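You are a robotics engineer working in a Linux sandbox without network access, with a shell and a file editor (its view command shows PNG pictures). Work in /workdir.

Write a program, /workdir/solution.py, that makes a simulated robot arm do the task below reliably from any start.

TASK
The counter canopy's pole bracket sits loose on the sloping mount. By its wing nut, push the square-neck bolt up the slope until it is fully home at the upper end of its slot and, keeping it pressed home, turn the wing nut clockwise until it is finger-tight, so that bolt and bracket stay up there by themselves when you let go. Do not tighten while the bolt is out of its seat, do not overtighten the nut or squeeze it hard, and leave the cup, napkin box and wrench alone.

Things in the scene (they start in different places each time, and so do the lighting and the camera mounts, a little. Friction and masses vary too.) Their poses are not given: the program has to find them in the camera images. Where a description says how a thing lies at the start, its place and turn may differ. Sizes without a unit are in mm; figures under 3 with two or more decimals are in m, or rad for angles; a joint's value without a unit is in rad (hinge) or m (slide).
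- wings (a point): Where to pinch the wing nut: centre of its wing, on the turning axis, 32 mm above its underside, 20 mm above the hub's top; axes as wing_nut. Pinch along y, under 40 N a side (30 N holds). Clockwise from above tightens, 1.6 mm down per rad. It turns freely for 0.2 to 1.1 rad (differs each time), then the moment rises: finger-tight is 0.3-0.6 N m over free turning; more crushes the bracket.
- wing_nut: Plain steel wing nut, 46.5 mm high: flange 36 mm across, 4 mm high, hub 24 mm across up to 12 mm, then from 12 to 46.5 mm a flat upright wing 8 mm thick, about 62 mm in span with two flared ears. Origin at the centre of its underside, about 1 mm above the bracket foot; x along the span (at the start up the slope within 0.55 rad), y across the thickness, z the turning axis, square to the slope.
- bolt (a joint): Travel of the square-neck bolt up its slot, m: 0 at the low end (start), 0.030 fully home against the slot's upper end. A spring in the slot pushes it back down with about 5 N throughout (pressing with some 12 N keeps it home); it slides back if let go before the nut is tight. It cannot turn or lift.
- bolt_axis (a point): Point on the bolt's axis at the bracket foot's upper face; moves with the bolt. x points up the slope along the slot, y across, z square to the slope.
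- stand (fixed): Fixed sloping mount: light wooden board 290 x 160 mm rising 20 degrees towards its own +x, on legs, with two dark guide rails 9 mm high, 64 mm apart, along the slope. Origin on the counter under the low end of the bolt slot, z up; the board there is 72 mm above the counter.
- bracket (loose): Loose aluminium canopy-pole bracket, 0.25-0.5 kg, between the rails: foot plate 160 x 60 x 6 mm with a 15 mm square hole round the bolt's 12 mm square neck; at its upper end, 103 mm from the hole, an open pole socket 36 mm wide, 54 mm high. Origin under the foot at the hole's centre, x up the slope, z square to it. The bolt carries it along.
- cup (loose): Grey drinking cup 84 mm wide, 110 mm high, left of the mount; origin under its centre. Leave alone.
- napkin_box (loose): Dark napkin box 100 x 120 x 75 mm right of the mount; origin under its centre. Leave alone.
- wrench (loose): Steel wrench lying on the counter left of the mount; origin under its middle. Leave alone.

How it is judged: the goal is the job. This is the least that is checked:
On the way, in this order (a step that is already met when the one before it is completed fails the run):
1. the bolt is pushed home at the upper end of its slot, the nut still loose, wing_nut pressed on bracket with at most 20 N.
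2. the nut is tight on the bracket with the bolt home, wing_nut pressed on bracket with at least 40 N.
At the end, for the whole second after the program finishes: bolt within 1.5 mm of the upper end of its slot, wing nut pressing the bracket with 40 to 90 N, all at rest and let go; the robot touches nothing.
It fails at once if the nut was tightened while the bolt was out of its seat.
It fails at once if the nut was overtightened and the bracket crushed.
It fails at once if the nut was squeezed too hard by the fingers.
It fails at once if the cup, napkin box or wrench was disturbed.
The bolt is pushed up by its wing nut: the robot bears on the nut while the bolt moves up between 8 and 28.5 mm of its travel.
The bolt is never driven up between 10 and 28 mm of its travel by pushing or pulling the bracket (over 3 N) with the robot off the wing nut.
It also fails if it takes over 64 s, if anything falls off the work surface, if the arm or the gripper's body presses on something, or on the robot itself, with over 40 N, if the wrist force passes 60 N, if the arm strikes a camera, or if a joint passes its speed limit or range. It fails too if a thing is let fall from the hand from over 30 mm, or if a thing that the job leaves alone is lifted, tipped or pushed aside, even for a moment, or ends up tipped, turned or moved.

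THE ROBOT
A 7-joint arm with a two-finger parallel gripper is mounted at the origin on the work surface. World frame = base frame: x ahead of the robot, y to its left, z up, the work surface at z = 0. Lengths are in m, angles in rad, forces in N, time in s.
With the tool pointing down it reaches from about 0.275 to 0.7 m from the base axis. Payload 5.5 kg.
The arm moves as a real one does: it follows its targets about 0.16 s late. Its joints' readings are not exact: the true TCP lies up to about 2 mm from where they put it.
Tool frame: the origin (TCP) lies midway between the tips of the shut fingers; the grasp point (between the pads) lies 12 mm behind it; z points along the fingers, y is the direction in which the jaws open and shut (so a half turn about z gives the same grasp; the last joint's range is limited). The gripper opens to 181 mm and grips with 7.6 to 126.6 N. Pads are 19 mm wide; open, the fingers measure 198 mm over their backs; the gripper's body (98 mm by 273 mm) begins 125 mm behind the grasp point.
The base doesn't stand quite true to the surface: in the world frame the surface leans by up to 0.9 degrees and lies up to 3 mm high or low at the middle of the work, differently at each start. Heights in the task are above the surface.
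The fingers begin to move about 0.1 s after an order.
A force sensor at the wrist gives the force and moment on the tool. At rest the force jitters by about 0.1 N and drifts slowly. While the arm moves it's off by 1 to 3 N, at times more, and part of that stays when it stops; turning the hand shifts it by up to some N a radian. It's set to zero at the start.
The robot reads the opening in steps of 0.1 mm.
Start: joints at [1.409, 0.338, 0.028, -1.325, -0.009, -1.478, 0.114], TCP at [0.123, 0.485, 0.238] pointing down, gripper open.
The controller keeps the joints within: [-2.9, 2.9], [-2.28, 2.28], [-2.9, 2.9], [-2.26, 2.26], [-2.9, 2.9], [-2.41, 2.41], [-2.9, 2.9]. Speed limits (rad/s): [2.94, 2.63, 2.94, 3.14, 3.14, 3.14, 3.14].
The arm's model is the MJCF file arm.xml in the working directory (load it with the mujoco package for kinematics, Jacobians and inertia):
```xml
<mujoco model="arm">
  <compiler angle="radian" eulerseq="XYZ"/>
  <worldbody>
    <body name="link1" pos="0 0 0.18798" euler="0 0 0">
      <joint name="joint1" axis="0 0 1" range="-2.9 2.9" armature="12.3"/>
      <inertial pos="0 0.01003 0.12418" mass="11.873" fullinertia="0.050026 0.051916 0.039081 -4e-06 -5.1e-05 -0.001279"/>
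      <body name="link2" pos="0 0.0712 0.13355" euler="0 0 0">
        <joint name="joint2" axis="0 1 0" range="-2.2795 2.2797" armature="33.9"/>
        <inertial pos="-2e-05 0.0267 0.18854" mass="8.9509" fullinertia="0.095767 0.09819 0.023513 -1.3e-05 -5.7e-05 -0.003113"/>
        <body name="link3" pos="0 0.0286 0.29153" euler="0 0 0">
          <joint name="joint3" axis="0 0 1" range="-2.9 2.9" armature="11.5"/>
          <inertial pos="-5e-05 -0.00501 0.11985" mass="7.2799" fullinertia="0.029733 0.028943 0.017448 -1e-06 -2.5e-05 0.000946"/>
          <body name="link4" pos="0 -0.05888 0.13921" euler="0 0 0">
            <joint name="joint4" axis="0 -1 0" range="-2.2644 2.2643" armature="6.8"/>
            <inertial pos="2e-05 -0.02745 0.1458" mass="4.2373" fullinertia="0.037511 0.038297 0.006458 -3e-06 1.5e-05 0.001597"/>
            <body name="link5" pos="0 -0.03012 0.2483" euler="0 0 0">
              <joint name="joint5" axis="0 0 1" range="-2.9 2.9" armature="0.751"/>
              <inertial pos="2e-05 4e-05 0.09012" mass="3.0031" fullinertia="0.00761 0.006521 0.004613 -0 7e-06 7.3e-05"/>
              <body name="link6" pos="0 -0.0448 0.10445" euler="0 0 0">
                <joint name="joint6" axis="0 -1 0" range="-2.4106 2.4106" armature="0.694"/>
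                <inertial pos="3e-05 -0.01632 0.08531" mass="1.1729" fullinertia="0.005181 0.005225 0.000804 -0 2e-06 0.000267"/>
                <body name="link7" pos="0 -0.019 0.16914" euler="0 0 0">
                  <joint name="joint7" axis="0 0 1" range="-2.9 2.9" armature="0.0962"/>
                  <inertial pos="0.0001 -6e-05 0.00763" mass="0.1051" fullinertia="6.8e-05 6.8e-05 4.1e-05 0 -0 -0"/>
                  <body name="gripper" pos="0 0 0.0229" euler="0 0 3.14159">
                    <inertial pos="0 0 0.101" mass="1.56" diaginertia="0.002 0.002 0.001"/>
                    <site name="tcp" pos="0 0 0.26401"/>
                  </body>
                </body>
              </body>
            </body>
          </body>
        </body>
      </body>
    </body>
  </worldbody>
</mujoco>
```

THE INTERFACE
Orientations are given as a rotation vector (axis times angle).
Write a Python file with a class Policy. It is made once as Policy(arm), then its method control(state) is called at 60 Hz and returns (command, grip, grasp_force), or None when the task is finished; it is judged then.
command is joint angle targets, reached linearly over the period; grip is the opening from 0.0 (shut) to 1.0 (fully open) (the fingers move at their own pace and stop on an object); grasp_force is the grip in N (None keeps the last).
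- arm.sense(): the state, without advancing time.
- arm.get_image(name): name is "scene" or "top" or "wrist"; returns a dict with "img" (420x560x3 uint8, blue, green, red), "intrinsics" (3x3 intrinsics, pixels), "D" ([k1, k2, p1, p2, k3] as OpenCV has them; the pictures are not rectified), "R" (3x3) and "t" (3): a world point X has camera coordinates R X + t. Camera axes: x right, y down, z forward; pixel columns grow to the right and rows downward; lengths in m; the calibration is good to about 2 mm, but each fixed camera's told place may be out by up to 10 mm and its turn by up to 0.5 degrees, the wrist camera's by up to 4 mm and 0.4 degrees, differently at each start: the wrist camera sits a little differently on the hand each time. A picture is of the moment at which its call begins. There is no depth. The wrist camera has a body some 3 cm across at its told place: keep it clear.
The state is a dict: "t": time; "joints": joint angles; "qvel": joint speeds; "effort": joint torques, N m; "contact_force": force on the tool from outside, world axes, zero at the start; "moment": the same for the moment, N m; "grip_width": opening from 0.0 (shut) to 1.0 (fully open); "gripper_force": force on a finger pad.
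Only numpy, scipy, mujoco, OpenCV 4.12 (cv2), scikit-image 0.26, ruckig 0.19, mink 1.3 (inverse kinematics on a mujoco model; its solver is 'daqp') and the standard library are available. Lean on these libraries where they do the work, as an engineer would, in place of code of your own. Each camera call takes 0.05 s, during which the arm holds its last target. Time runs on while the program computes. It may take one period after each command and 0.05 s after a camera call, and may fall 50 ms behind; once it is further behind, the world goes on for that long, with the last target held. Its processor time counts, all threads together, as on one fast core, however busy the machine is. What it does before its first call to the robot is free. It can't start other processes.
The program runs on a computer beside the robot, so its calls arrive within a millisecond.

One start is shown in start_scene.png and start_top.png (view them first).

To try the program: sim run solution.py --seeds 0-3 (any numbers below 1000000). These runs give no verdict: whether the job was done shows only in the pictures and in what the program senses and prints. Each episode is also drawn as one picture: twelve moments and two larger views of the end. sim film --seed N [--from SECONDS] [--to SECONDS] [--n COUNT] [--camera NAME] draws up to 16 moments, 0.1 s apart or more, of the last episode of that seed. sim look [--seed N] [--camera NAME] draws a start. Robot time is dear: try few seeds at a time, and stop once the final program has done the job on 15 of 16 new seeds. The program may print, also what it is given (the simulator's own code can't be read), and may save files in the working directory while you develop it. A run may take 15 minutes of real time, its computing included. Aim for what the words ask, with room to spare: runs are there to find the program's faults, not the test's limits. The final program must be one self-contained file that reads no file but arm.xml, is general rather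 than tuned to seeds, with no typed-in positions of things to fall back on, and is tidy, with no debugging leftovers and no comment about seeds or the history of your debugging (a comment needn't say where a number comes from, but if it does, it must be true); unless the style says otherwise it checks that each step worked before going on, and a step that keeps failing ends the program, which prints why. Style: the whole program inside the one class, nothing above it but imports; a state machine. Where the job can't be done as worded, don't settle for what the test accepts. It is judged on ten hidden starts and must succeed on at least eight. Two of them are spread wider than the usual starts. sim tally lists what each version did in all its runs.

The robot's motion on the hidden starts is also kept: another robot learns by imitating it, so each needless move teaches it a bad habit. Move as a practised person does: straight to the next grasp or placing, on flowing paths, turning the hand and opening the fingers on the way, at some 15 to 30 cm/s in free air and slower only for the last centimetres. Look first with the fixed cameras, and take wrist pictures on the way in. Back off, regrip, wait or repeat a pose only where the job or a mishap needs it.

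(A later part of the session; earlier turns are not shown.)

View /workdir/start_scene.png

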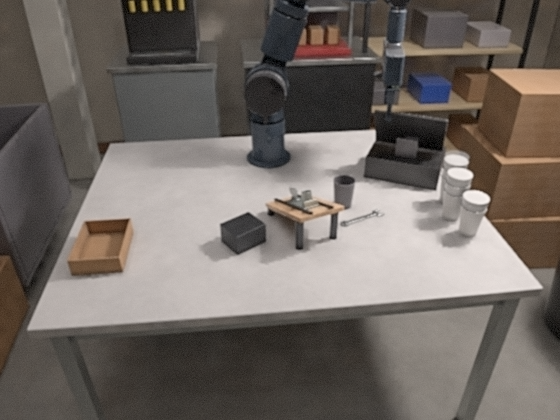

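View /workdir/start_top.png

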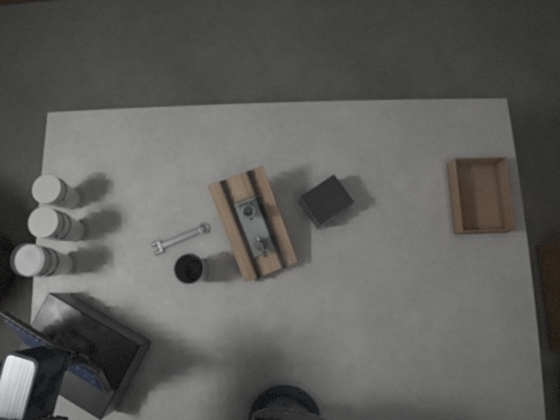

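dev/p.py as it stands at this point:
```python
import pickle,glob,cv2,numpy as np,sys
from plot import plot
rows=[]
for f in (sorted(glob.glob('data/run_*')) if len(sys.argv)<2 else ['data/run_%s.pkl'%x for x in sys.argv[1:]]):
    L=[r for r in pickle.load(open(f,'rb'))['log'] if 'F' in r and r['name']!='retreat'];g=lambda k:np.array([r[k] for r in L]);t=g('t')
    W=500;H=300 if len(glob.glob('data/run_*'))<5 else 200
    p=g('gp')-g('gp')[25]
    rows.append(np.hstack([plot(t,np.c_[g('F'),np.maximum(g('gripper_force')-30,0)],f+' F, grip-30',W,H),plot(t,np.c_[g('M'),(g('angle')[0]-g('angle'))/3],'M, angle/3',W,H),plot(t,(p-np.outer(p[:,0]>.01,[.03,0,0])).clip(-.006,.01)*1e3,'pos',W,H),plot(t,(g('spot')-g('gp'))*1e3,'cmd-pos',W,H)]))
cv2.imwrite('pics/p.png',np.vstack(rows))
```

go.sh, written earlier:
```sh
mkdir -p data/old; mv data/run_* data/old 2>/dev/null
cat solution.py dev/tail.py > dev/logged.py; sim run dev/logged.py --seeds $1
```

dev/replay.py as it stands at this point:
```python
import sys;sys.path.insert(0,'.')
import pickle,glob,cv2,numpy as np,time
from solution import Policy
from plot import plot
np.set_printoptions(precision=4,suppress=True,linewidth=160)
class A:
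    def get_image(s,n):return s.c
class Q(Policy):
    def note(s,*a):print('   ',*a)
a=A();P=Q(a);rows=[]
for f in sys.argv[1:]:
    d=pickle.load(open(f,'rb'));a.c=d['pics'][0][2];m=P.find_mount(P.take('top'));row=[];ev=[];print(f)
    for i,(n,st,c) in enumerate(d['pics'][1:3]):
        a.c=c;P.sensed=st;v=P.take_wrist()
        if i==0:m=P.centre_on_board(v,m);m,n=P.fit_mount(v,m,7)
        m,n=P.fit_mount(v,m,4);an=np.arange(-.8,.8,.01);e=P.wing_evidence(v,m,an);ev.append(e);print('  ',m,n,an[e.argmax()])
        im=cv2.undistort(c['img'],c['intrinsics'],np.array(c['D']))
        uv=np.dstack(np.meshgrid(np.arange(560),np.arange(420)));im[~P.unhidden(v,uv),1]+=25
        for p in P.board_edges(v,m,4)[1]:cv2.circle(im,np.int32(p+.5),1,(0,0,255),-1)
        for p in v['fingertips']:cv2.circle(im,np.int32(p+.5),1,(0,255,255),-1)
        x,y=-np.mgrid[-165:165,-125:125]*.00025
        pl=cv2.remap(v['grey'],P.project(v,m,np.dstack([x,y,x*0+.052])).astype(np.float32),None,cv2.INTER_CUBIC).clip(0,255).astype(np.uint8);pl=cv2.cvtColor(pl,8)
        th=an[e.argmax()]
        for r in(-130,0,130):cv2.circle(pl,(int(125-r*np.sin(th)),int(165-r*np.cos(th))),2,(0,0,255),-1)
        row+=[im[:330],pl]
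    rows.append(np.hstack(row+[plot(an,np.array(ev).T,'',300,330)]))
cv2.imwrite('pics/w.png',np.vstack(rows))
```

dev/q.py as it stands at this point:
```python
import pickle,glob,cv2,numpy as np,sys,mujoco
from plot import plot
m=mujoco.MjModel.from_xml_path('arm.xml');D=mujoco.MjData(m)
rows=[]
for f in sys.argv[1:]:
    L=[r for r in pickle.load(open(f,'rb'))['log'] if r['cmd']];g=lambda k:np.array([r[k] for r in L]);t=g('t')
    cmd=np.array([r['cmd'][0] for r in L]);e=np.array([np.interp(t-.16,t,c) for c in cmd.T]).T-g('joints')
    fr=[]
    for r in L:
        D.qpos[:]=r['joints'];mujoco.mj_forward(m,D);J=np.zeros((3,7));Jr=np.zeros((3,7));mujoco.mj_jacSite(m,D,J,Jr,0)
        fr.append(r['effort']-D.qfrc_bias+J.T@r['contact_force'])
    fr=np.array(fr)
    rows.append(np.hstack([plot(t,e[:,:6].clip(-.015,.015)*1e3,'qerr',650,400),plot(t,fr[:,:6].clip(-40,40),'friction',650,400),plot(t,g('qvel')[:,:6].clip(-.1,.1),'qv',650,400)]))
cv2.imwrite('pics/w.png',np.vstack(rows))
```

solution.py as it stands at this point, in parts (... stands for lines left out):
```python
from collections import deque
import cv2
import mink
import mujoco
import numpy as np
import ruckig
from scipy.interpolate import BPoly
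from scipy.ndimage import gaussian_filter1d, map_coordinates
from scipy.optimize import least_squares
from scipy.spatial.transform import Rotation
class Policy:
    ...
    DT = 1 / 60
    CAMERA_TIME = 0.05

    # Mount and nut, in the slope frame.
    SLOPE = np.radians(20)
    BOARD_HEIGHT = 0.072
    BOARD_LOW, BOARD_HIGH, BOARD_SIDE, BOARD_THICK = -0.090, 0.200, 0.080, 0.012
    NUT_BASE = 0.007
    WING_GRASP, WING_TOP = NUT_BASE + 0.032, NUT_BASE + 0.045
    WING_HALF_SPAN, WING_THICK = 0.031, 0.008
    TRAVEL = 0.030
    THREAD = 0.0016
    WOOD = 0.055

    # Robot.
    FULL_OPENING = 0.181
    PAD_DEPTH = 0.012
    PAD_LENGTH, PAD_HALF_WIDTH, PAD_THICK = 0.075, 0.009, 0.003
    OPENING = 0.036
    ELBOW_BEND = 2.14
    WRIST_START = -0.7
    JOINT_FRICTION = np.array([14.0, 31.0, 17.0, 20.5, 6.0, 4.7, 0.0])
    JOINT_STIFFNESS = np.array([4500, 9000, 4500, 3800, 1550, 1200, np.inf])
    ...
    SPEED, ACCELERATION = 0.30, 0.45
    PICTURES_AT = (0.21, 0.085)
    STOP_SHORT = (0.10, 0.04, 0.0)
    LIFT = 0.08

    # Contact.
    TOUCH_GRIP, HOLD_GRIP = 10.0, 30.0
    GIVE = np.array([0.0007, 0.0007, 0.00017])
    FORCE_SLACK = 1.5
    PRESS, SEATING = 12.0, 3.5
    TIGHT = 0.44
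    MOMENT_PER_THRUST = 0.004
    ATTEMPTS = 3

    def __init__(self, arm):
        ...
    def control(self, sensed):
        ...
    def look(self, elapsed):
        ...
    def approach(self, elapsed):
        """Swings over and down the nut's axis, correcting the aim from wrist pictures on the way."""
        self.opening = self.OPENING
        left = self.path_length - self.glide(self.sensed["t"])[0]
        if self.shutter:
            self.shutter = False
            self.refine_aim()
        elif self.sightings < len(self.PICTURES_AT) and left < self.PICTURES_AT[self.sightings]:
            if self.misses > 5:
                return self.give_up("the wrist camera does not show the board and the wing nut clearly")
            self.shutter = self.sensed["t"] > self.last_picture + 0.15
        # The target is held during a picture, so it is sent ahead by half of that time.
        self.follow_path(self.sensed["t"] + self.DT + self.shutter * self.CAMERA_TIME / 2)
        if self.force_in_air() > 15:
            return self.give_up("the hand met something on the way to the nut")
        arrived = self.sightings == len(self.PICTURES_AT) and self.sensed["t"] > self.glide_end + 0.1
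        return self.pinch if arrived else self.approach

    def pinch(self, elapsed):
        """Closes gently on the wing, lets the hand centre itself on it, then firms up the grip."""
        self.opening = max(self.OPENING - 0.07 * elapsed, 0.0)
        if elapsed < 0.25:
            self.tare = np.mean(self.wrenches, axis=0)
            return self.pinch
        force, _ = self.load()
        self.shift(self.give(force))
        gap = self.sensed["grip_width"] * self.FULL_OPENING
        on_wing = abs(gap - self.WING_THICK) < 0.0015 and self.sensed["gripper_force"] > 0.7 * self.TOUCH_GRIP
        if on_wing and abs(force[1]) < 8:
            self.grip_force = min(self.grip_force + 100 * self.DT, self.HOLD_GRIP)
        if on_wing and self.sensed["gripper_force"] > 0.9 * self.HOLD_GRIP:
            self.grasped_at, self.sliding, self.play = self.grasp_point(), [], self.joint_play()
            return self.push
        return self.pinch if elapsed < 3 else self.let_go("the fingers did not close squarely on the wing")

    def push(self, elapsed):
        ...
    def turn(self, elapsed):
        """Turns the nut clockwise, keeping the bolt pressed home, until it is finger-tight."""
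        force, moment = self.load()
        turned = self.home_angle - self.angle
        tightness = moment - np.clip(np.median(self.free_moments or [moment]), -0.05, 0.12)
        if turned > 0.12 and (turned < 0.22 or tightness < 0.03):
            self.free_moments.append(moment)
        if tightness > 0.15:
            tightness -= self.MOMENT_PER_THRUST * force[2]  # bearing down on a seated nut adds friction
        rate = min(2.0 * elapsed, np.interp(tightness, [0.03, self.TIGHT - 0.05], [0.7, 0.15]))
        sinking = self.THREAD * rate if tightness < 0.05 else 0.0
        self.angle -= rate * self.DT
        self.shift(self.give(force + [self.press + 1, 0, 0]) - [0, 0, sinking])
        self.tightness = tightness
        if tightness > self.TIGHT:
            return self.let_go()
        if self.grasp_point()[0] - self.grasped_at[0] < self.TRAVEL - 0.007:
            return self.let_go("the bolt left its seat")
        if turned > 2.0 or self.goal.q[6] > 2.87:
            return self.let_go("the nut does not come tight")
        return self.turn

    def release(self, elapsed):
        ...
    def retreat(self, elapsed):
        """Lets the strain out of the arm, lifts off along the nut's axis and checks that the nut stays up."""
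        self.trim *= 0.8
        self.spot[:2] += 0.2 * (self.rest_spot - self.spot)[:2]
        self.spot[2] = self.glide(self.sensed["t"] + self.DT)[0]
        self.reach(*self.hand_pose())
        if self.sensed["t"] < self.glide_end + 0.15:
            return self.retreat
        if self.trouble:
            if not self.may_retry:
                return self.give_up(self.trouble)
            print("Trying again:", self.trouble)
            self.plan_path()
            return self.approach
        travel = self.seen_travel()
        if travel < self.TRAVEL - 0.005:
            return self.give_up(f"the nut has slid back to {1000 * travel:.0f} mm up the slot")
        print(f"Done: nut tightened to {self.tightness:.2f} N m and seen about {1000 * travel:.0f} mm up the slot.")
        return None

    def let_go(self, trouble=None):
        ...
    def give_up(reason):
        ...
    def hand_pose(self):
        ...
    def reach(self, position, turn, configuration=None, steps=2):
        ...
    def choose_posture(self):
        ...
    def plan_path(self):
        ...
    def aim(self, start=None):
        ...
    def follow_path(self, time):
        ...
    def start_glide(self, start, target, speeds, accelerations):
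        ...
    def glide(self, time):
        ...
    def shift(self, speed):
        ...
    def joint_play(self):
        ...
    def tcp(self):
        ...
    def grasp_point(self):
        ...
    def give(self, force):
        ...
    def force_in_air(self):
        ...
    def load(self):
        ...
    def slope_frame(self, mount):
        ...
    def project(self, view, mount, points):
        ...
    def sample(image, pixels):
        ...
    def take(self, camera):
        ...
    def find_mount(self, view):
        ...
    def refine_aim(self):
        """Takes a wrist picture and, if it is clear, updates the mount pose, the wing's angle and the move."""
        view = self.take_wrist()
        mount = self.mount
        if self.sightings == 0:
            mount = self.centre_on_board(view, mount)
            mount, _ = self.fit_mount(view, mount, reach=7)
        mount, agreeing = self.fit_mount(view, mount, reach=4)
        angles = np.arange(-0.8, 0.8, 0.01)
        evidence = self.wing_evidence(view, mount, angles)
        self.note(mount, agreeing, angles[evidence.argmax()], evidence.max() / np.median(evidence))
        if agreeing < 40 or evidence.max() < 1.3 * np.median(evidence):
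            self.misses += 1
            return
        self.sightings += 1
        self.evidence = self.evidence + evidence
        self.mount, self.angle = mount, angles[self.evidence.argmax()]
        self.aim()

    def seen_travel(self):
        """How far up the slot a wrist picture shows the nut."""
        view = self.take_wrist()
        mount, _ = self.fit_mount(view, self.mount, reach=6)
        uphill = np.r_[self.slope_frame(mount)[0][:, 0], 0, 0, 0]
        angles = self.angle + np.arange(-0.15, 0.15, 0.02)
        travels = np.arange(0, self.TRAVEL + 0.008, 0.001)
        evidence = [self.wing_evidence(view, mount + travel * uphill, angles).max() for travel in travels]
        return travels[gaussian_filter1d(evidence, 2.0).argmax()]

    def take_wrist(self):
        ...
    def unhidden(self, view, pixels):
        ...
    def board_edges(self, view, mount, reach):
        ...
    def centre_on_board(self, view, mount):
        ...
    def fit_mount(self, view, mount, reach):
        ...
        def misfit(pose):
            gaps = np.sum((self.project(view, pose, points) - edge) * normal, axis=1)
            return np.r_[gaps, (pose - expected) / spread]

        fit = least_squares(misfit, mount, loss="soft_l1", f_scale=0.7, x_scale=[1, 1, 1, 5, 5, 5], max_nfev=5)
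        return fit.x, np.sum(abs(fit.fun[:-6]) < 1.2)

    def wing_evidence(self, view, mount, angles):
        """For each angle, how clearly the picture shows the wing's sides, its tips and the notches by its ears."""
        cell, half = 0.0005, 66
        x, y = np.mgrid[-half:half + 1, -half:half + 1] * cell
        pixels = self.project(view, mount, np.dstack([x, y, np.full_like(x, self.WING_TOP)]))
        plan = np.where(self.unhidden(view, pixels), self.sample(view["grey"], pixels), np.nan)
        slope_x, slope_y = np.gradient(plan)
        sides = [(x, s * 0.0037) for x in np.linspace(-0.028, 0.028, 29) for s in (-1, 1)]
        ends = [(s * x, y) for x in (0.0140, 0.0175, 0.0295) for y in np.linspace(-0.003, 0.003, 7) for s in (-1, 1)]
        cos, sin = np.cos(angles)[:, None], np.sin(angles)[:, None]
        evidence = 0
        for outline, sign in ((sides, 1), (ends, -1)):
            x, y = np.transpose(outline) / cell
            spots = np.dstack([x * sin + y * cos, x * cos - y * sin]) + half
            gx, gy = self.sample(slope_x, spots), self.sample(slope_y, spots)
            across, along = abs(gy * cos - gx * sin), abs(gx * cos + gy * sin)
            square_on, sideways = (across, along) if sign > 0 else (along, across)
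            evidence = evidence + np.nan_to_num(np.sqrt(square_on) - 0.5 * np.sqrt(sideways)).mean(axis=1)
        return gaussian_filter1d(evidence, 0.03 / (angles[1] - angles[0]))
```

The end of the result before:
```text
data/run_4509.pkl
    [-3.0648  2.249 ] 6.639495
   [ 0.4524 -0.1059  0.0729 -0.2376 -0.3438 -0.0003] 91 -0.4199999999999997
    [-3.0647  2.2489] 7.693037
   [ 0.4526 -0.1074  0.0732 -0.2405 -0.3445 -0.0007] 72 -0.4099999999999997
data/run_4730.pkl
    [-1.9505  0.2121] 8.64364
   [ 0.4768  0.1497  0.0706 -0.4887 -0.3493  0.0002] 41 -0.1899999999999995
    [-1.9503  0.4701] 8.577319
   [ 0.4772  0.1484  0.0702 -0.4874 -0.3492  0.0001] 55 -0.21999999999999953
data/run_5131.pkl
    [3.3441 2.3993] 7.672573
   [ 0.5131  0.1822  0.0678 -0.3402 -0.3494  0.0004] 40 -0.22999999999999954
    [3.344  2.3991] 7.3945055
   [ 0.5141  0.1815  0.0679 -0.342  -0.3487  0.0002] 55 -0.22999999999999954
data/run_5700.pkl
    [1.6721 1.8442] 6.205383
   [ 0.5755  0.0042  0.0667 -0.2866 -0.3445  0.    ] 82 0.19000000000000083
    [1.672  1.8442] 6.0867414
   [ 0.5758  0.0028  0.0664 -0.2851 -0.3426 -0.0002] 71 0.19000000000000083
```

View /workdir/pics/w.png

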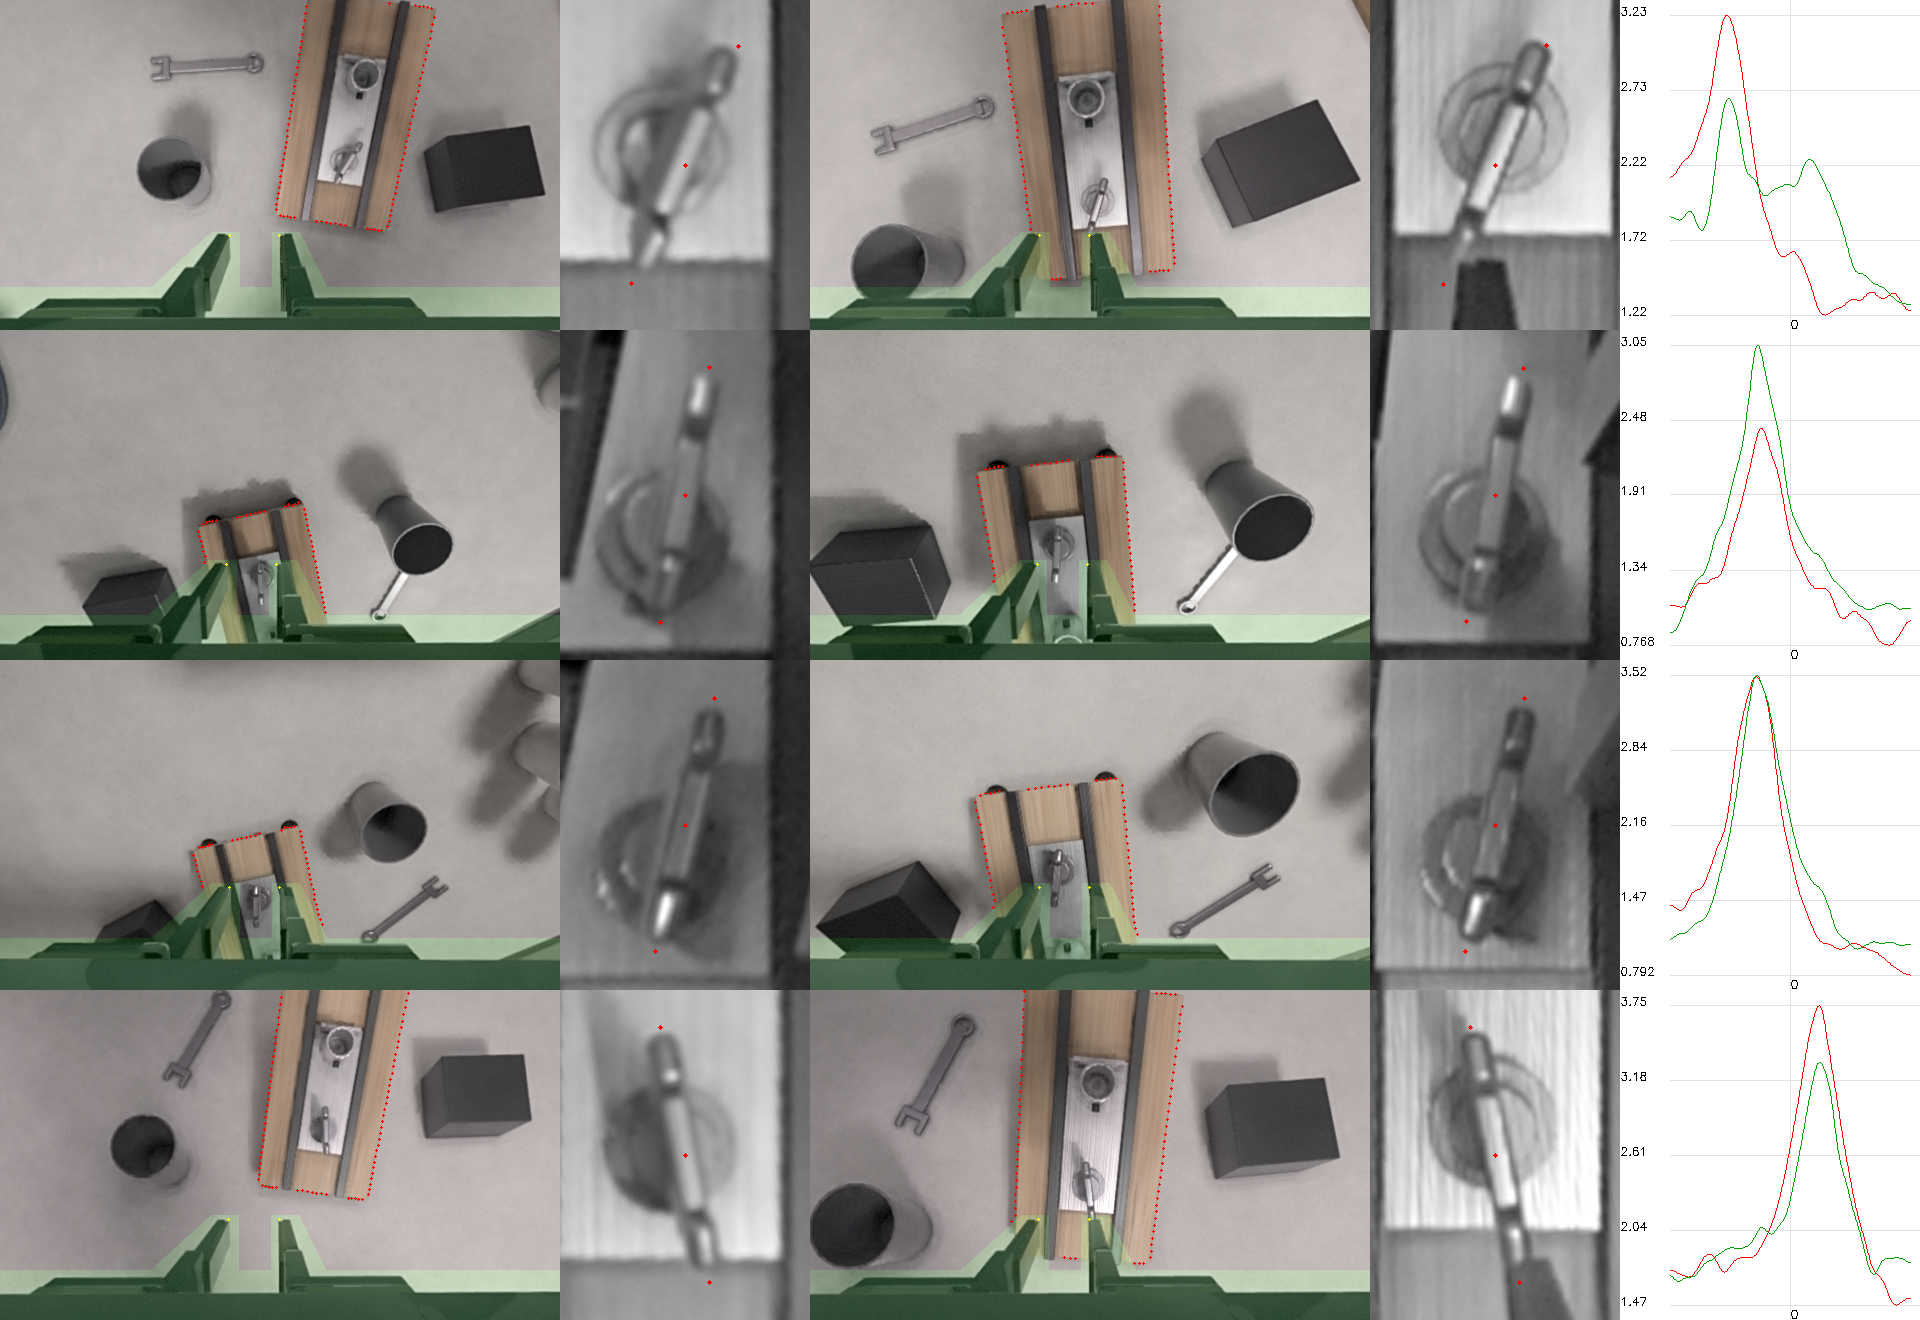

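```bash
cd /workdir; python - <<'E'
s=open('solution.py').read()
def rep(a,b):
    global s
    assert a in s,a
    s=s.replace(a,b)
rep("[0.0007, 0.0007, 0.00017]","[0.0006, 0.0006, 0.00009]")
rep("[0.7, 0.15]","[0.6, 0.15]")
rep("self.glide_end + 0.1\n","self.glide_end + 0.22\n")
rep("self.shift(self.give(force))","self.shift(self.give(force) * [1, 1, 0])")
rep("NUT_BASE + 0.032","NUT_BASE + 0.034")
a=s.index("        angles = np.arange(-0.8");b=s.index("    def seen_travel")
s=s[:a]+'''        if agreeing < 28:
            self.misses += 1
            return
        angles = np.arange(-0.8, 0.8, 0.01)
        evidence, visible = self.wing_evidence(view, mount, angles)
        self.mount, self.evidence = mount, self.evidence + evidence * visible ** 3
        wing_clear = visible > 0.6 and self.evidence.max() > 1.35 * np.median(self.evidence)
        self.note(mount, agreeing, angles[evidence.argmax()], visible, self.evidence.max() / np.median(self.evidence))
        if wing_clear:
            self.angle = angles[self.evidence.argmax()]
        if wing_clear or self.sightings == 0:
            self.sightings += 1
        else:
            self.misses += 1
        self.aim()

'''+s[b:]
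rep("angles).max() for","angles)[0].max() for")
a=s.index('    def wing_evidence')
s=s[:a]+'''    def wing_evidence(self, view, mount, angles):
        """For each angle, how clearly a picture shows the wing's outline; and the share of it that is in view.

        The outline is the wing's two sides, its tips and the notches beside its ears.
        """
        cell, half = 0.0005, 66
        x, y = np.mgrid[-half:half + 1, -half:half + 1] * cell
        pixels = self.project(view, mount, np.dstack([x, y, np.full_like(x, self.WING_TOP)]))
        plan = np.where(self.unhidden(view, pixels), self.sample(view["grey"], pixels), np.nan)
        slope_x, slope_y = np.gradient(plan)

        sides = [(x, s * 0.0037) for x in np.linspace(-0.028, 0.028, 25) for s in (-1, 1)]
        ends = [(s * x, y) for x in (0.0140, 0.0175, 0.0295) for y in np.linspace(-0.003, 0.003, 8) for s in (-1, 1)]
        x, y = np.transpose(sides + ends) / cell
        cos, sin = np.cos(angles)[:, None], np.sin(angles)[:, None]
        spots = np.dstack([x * sin + y * cos, x * cos - y * sin]) + half
        gx, gy = self.sample(slope_x, spots), self.sample(slope_y, spots)
        across, along = np.sqrt(abs(gy * cos - gx * sin)), np.sqrt(abs(gx * cos + gy * sin))
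        contrast = np.where(np.arange(len(x)) < len(sides), across - along / 2, along - across / 2)
        visible = np.isfinite(contrast).mean(axis=1)
        evidence = np.nan_to_num(contrast).mean(axis=1) / np.maximum(visible, 0.6)
        evidence = gaussian_filter1d(evidence, 0.03 / (angles[1] - angles[0]))
        return evidence, visible[evidence.argmax()]
'''
open('solution.py','w').write(s)
E
sed -i 's/e=P.wing_evidence(v,m,an);/e,vis=P.wing_evidence(v,m,an);/; s/an\[e.argmax()\])$/an[e.argmax()],vis,e.max()\/np.median(e))/' dev/replay.py
python dev/replay.py data/run_* data/old/run_*| grep -v '^    \['; sh dev/go.sh 5-10 | grep -v 'release ends\|retreat ends\|look ends\|drawn'; python dev/p.py
```

View /workdir/pics/p.png

```text
data/run_4509.pkl
   [ 0.4524 -0.1059  0.0729 -0.2376 -0.3438 -0.0003] 91 -0.4299999999999997 1.0 1.9433395379786518
   [ 0.4526 -0.1074  0.0732 -0.2405 -0.3445 -0.0007] 72 -0.4099999999999997 0.8469387755102041 1.3893531579238405
data/run_4730.pkl
   [ 0.4768  0.1497  0.0706 -0.4887 -0.3493  0.0002] 41 -0.1999999999999995 1.0 1.8487305502242857
   [ 0.4772  0.1484  0.0702 -0.4874 -0.3492  0.0001] 55 -0.21999999999999953 1.0 2.056081582467493
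data/run_5131.pkl
   [ 0.5131  0.1822  0.0678 -0.3402 -0.3494  0.0004] 40 -0.21999999999999953 1.0 2.5022001315937605
   [ 0.5141  0.1815  0.0679 -0.342  -0.3487  0.0002] 55 -0.22999999999999954 1.0 1.981215134033336
data/run_5700.pkl
   [ 0.5755  0.0042  0.0667 -0.2866 -0.3445  0.    ] 82 0.19000000000000083 1.0 2.04556905031966
   [ 0.5758  0.0028  0.0664 -0.2851 -0.3426 -0.0002] 71 0.20000000000000084 0.8571428571428571 1.8451997943113505
data/old/run_4629.pkl
   [ 0.4554 -0.0284  0.0704 -0.1689 -0.347   0.0011] 99 0.10000000000000075 1.0 1.9689674930678465
   [ 0.4572 -0.03    0.0724 -0.1718 -0.3499  0.001 ] 78 0.06000000000000072 0.7142857142857143 2.3687500135432047
data/old/run_4953.pkl
   [ 0.5045  0.1067  0.0689  0.7171 -0.3427  0.0029] 93 0.18000000000000083 1.0 2.3643877180435093
   [ 0.5048  0.1047  0.0699  0.716  -0.3441  0.0014] 78 0.13000000000000078 0.5102040816326531 2.1076770786333463
data/old/run_5280.pkl
   [ 0.5213  0.0147  0.0664  0.0866 -0.3474  0.002 ] 99 6.661338147750939e-16 1.0 2.093835144927443
   [ 0.5215  0.0142  0.0665  0.0869 -0.3486  0.0014] 86 -0.02999999999999936 0.5918367346938775 2.0640219122419943
seed 5: ran (10.88 s)
  peaks (forces smoothed over 0.04 s; joint_speed as a share of its limit): {'wrist_N': 20.84, 'joint_speed': 0.51}
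  printed:
      t=2.02 [3.3442 2.3992] 7.7101
      t=2.02 [ 0.5132  0.1823  0.0677 -0.3389 -0.3495  0.0006] 41 -0.24 1.0 2.2976
      t=2.50 [3.3442 2.3993] 7.5334
      t=2.50 [ 5.141e-01  1.815e-01  6.800e-02 -3.418e-01 -3.486e-01  2.000e-04] 54 -0.24 1.0 2.095
    3.53 approach ends [ 0.6  1.3 42.4] ang -0.24 0 0
    4.28 pinch ends [-0.1 -0.6 40.9] ang -0.24 [-3.8 -4.  15.7] 0.015
    6.08 push ends [30.3 -0.7 40.9] ang -0.24 [-12.3   2.2   3.1] 0.025
    8.20 turn ends [30.4 -0.5 40.1] ang -1.15 [-12.    2.3   1.5] 0.479
      t=9.53 [3.3439 2.399 ] 6.0257
    Done: nut tightened to 0.44 N m and seen about 30 mm up the slot.
    swing 0.0 flip 3.141592653589793 file 5131
seed 6: ran (11.77 s, 0.05 s of it while the program computed)
  peaks (forces smoothed over 0.04 s; joint_speed as a share of its limit): {'wrist_N': 22.88, 'joint_speed': 0.42}
  printed:
      t=2.60 [-3.0648  2.249 ] 6.633
      t=2.60 [ 0.4524 -0.1059  0.0728 -0.2377 -0.3421 -0.001 ] 92 -0.42 1.0 2.1497
      t=3.08 [-3.0647  2.2489] 7.641
      t=3.08 [ 4.550e-01 -1.079e-01  7.490e-02 -2.415e-01 -3.464e-01 -1.000e-04] 63 -0.38 0.8878 2.2533
    4.12 approach ends [ 1.7  0.9 42.3] ang -0.39 0 0
    4.95 pinch ends [-0.6 -1.7 41. ] ang -0.39 [-2.  -1.3  6.5] 0.015
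    6.95 push ends [30.  -1.9 40.7] ang -0.39 [-12.3   1.4   2.8] 0.012
    9.03 turn ends [29.5 -2.3 40.2] ang -1.18 [-21.9  -4.   -4. ] 0.459
      t=10.37 [-3.0648  2.249 ] 8.9486
    Done: nut tightened to 0.44 N m and seen about 32 mm up the slot.
    swing -0.4 flip 0.0 file 4509
seed 7: ran (11.2 s)
  peaks (forces smoothed over 0.04 s; joint_speed as a share of its limit): {'wrist_N': 25.65, 'joint_speed': 0.47}
  printed:
      t=2.00 [-1.9505  0.2121] 8.649
      t=2.00 [ 4.771e-01  1.496e-01  7.050e-02 -4.880e-01 -3.493e-01  2.000e-04] 42 -0.19 1.0 1.9866
      t=2.48 [-1.9504  0.2122] 8.5069
      t=2.48 [ 4.773e-01  1.486e-01  7.010e-02 -4.898e-01 -3.493e-01  1.000e-04] 56 -0.22 1.0 2.0181
    3.52 approach ends [ 0.4  1.3 42.4] ang -0.21 0 0
    4.27 pinch ends [-0.1 -0.6 40.9] ang -0.21 [-3.6 -5.2 16.7] 0.005
    6.12 push ends [30.5 -0.9 41. ] ang -0.21 [-14.3   1.6   4. ] 0.013
    8.52 turn ends [31.  -0.2 40.1] ang -1.22 [-12.3  -0.3  -1. ] 0.457
      t=9.85 [-1.9505  0.2122] 8.7397
    Done: nut tightened to 0.44 N m and seen about 30 mm up the slot.
    swing 0.0 flip 3.141592653589793 file 4730
seed 8: ran (11.38 s)
  peaks (forces smoothed over 0.04 s; joint_speed as a share of its limit): {'wrist_N': 26.5, 'joint_speed': 0.37}
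  printed:
      t=2.08 [-2.5076 -0.0589] 9.3214
      t=2.08 [ 0.441   0.1022  0.0687  0.0068 -0.3443 -0.0008] 104 -0.18 1.0 1.8443
      t=2.57 [-2.2289 -0.0523] 10.1258
      t=2.57 [ 0.4416  0.1024  0.0683  0.0055 -0.3458  0.0025] 84 -0.17 0.8163 1.9809
    3.60 approach ends [ 1.4  1.6 42.4] ang -0.18 0 0
    4.35 pinch ends [ 0.3  0.4 41.1] ang -0.18 [-1.6  3.4  1.2] 0.035
    6.32 push ends [30.9  0.6 40.9] ang -0.18 [-13.7   2.5   4.4] 0.019
    8.70 turn ends [31.6  1.9 40. ] ang -1.15 [-12.8  -3.7  -5.2] 0.434
      t=10.03 [-2.5076 -0.0588] 8.6791
    Done: nut tightened to 0.45 N m and seen about 31 mm up the slot.
    swing -0.6000000000000001 flip 0.0 file 4444
seed 9: ran (12.98 s)
  peaks (forces smoothed over 0.04 s; joint_speed as a share of its limit): {'wrist_N': 33.46, 'joint_speed': 0.29}
  printed:
      t=2.73 [-1.3928  2.8038] 7.3615
      t=2.73 [ 0.6547  0.0358  0.0679  0.7613 -0.3466  0.0032] 94 0.09 1.0 1.8768
      t=3.22 [-1.3929  2.8043] 7.3951
      t=3.22 [ 0.6536  0.0351  0.0675  0.7623 -0.3483  0.    ] 80 0.08 0.551 1.9749
      t=3.40 [-1.3927  2.8039] 7.4912
      t=3.40 [ 6.529e-01  3.480e-02  6.740e-02  7.617e-01 -3.479e-01 -7.000e-04] 68 0.14 0.7653 2.1183
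    4.50 approach ends [ 0.2  0.  41.1] ang 0.09 0 0
    5.25 pinch ends [-0.   0.2 41. ] ang 0.09 [0.1 4.  5.6] 0.013
    7.02 push ends [30.6  0.3 40.9] ang 0.09 [-13.7   2.7 -10.1] -0.029
    10.32 turn ends [29.5 -2.  39.2] ang -1.29 [-8.   6.9 27.6] 0.657
      t=11.63 [-1.3928  2.8038] 5.827
    Done: nut tightened to 0.45 N m and seen about 32 mm up the slot.
    swing 0.0 flip 0.0 file 6565
seed 10: ran (12.81 s, 0.06 s of it while the program computed)
  peaks (forces smoothed over 0.04 s; joint_speed as a share of its limit): {'wrist_N': 21.2, 'joint_speed': 0.27}
  printed:
      t=2.78 [-2.2293 -0.8259] 8.3704
      t=2.78 [ 5.896e-01 -9.880e-02  6.540e-02 -4.756e-01 -3.456e-01  1.000e-04] 82 0.23 1.0 1.6497
      t=3.27 [-2.2291 -0.8257] 8.6433
      t=3.27 [ 5.897e-01 -1.005e-01  6.540e-02 -4.749e-01 -3.416e-01 -2.000e-04] 81 0.23 0.8673 1.8998
    4.30 approach ends [ 0.9  0.9 42.2] ang 0.23 0 0
    5.13 pinch ends [ 0.7 -2.7 41. ] ang 0.23 [-1.7 -1.1  6.4] -0.056
    7.05 push ends [31.2 -3.  40.8] ang 0.23 [-13.3   2.6   5.1] -0.036
    10.07 turn ends [32.  -1.4 39.3] ang -1.20 [-12.4   1.   -0.2] 0.445
      t=11.40 [-2.2292 -0.8259] 8.8113
    Done: nut tightened to 0.44 N m and seen about 32 mm up the slot.
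    swing 0.0 flip 0.0 file 5865
6 run
```

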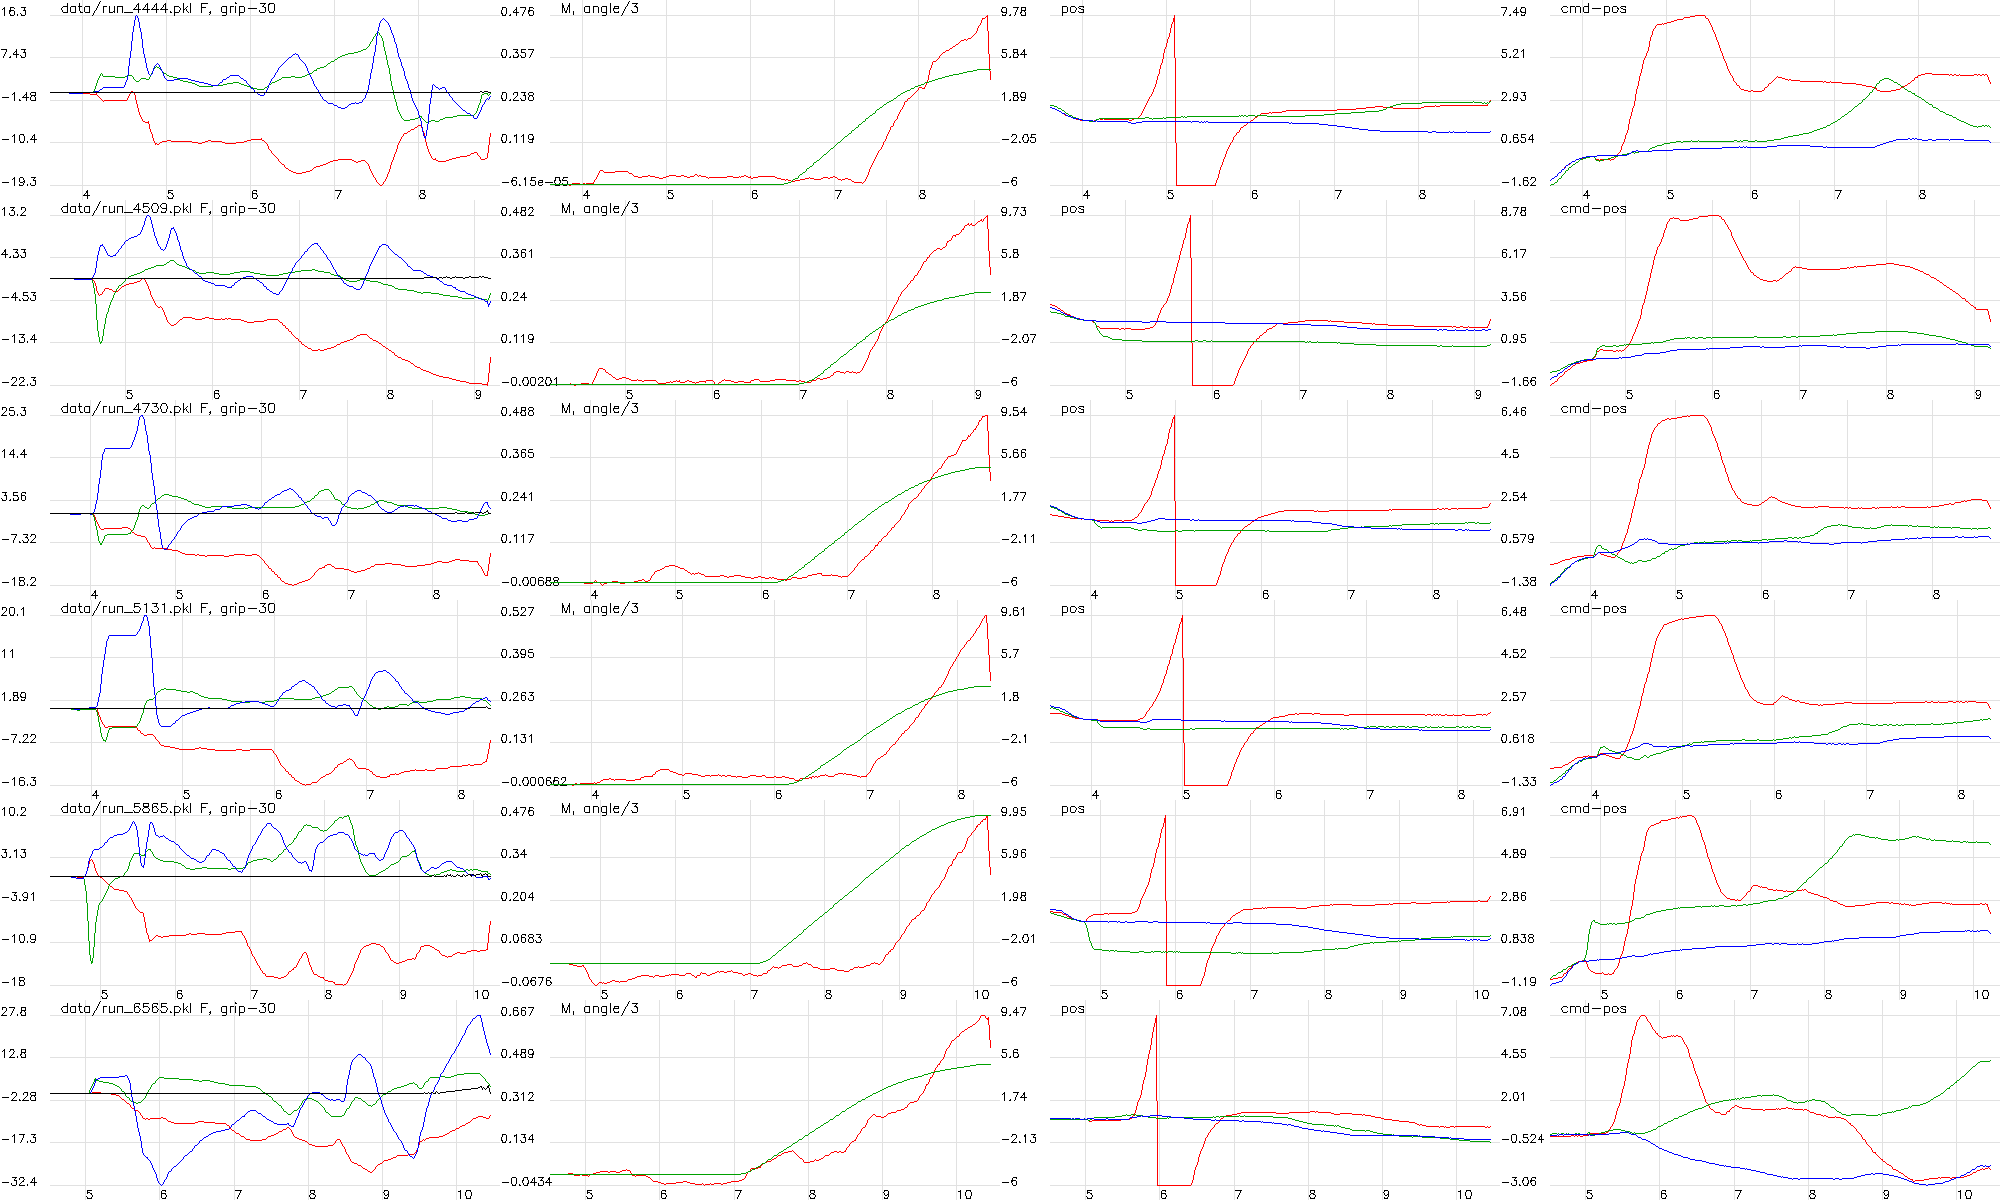

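```bash
cd /workdir; sed -i "s/if r\['cmd'\]\];/if r['cmd'] and r['t']>3.3 and r['name']!='retreat'];/" dev/q.py; python dev/q.py data/run_6565.pkl data/run_4730.pkl data/run_4444.pkl
```

View /workdir/pics/w.png

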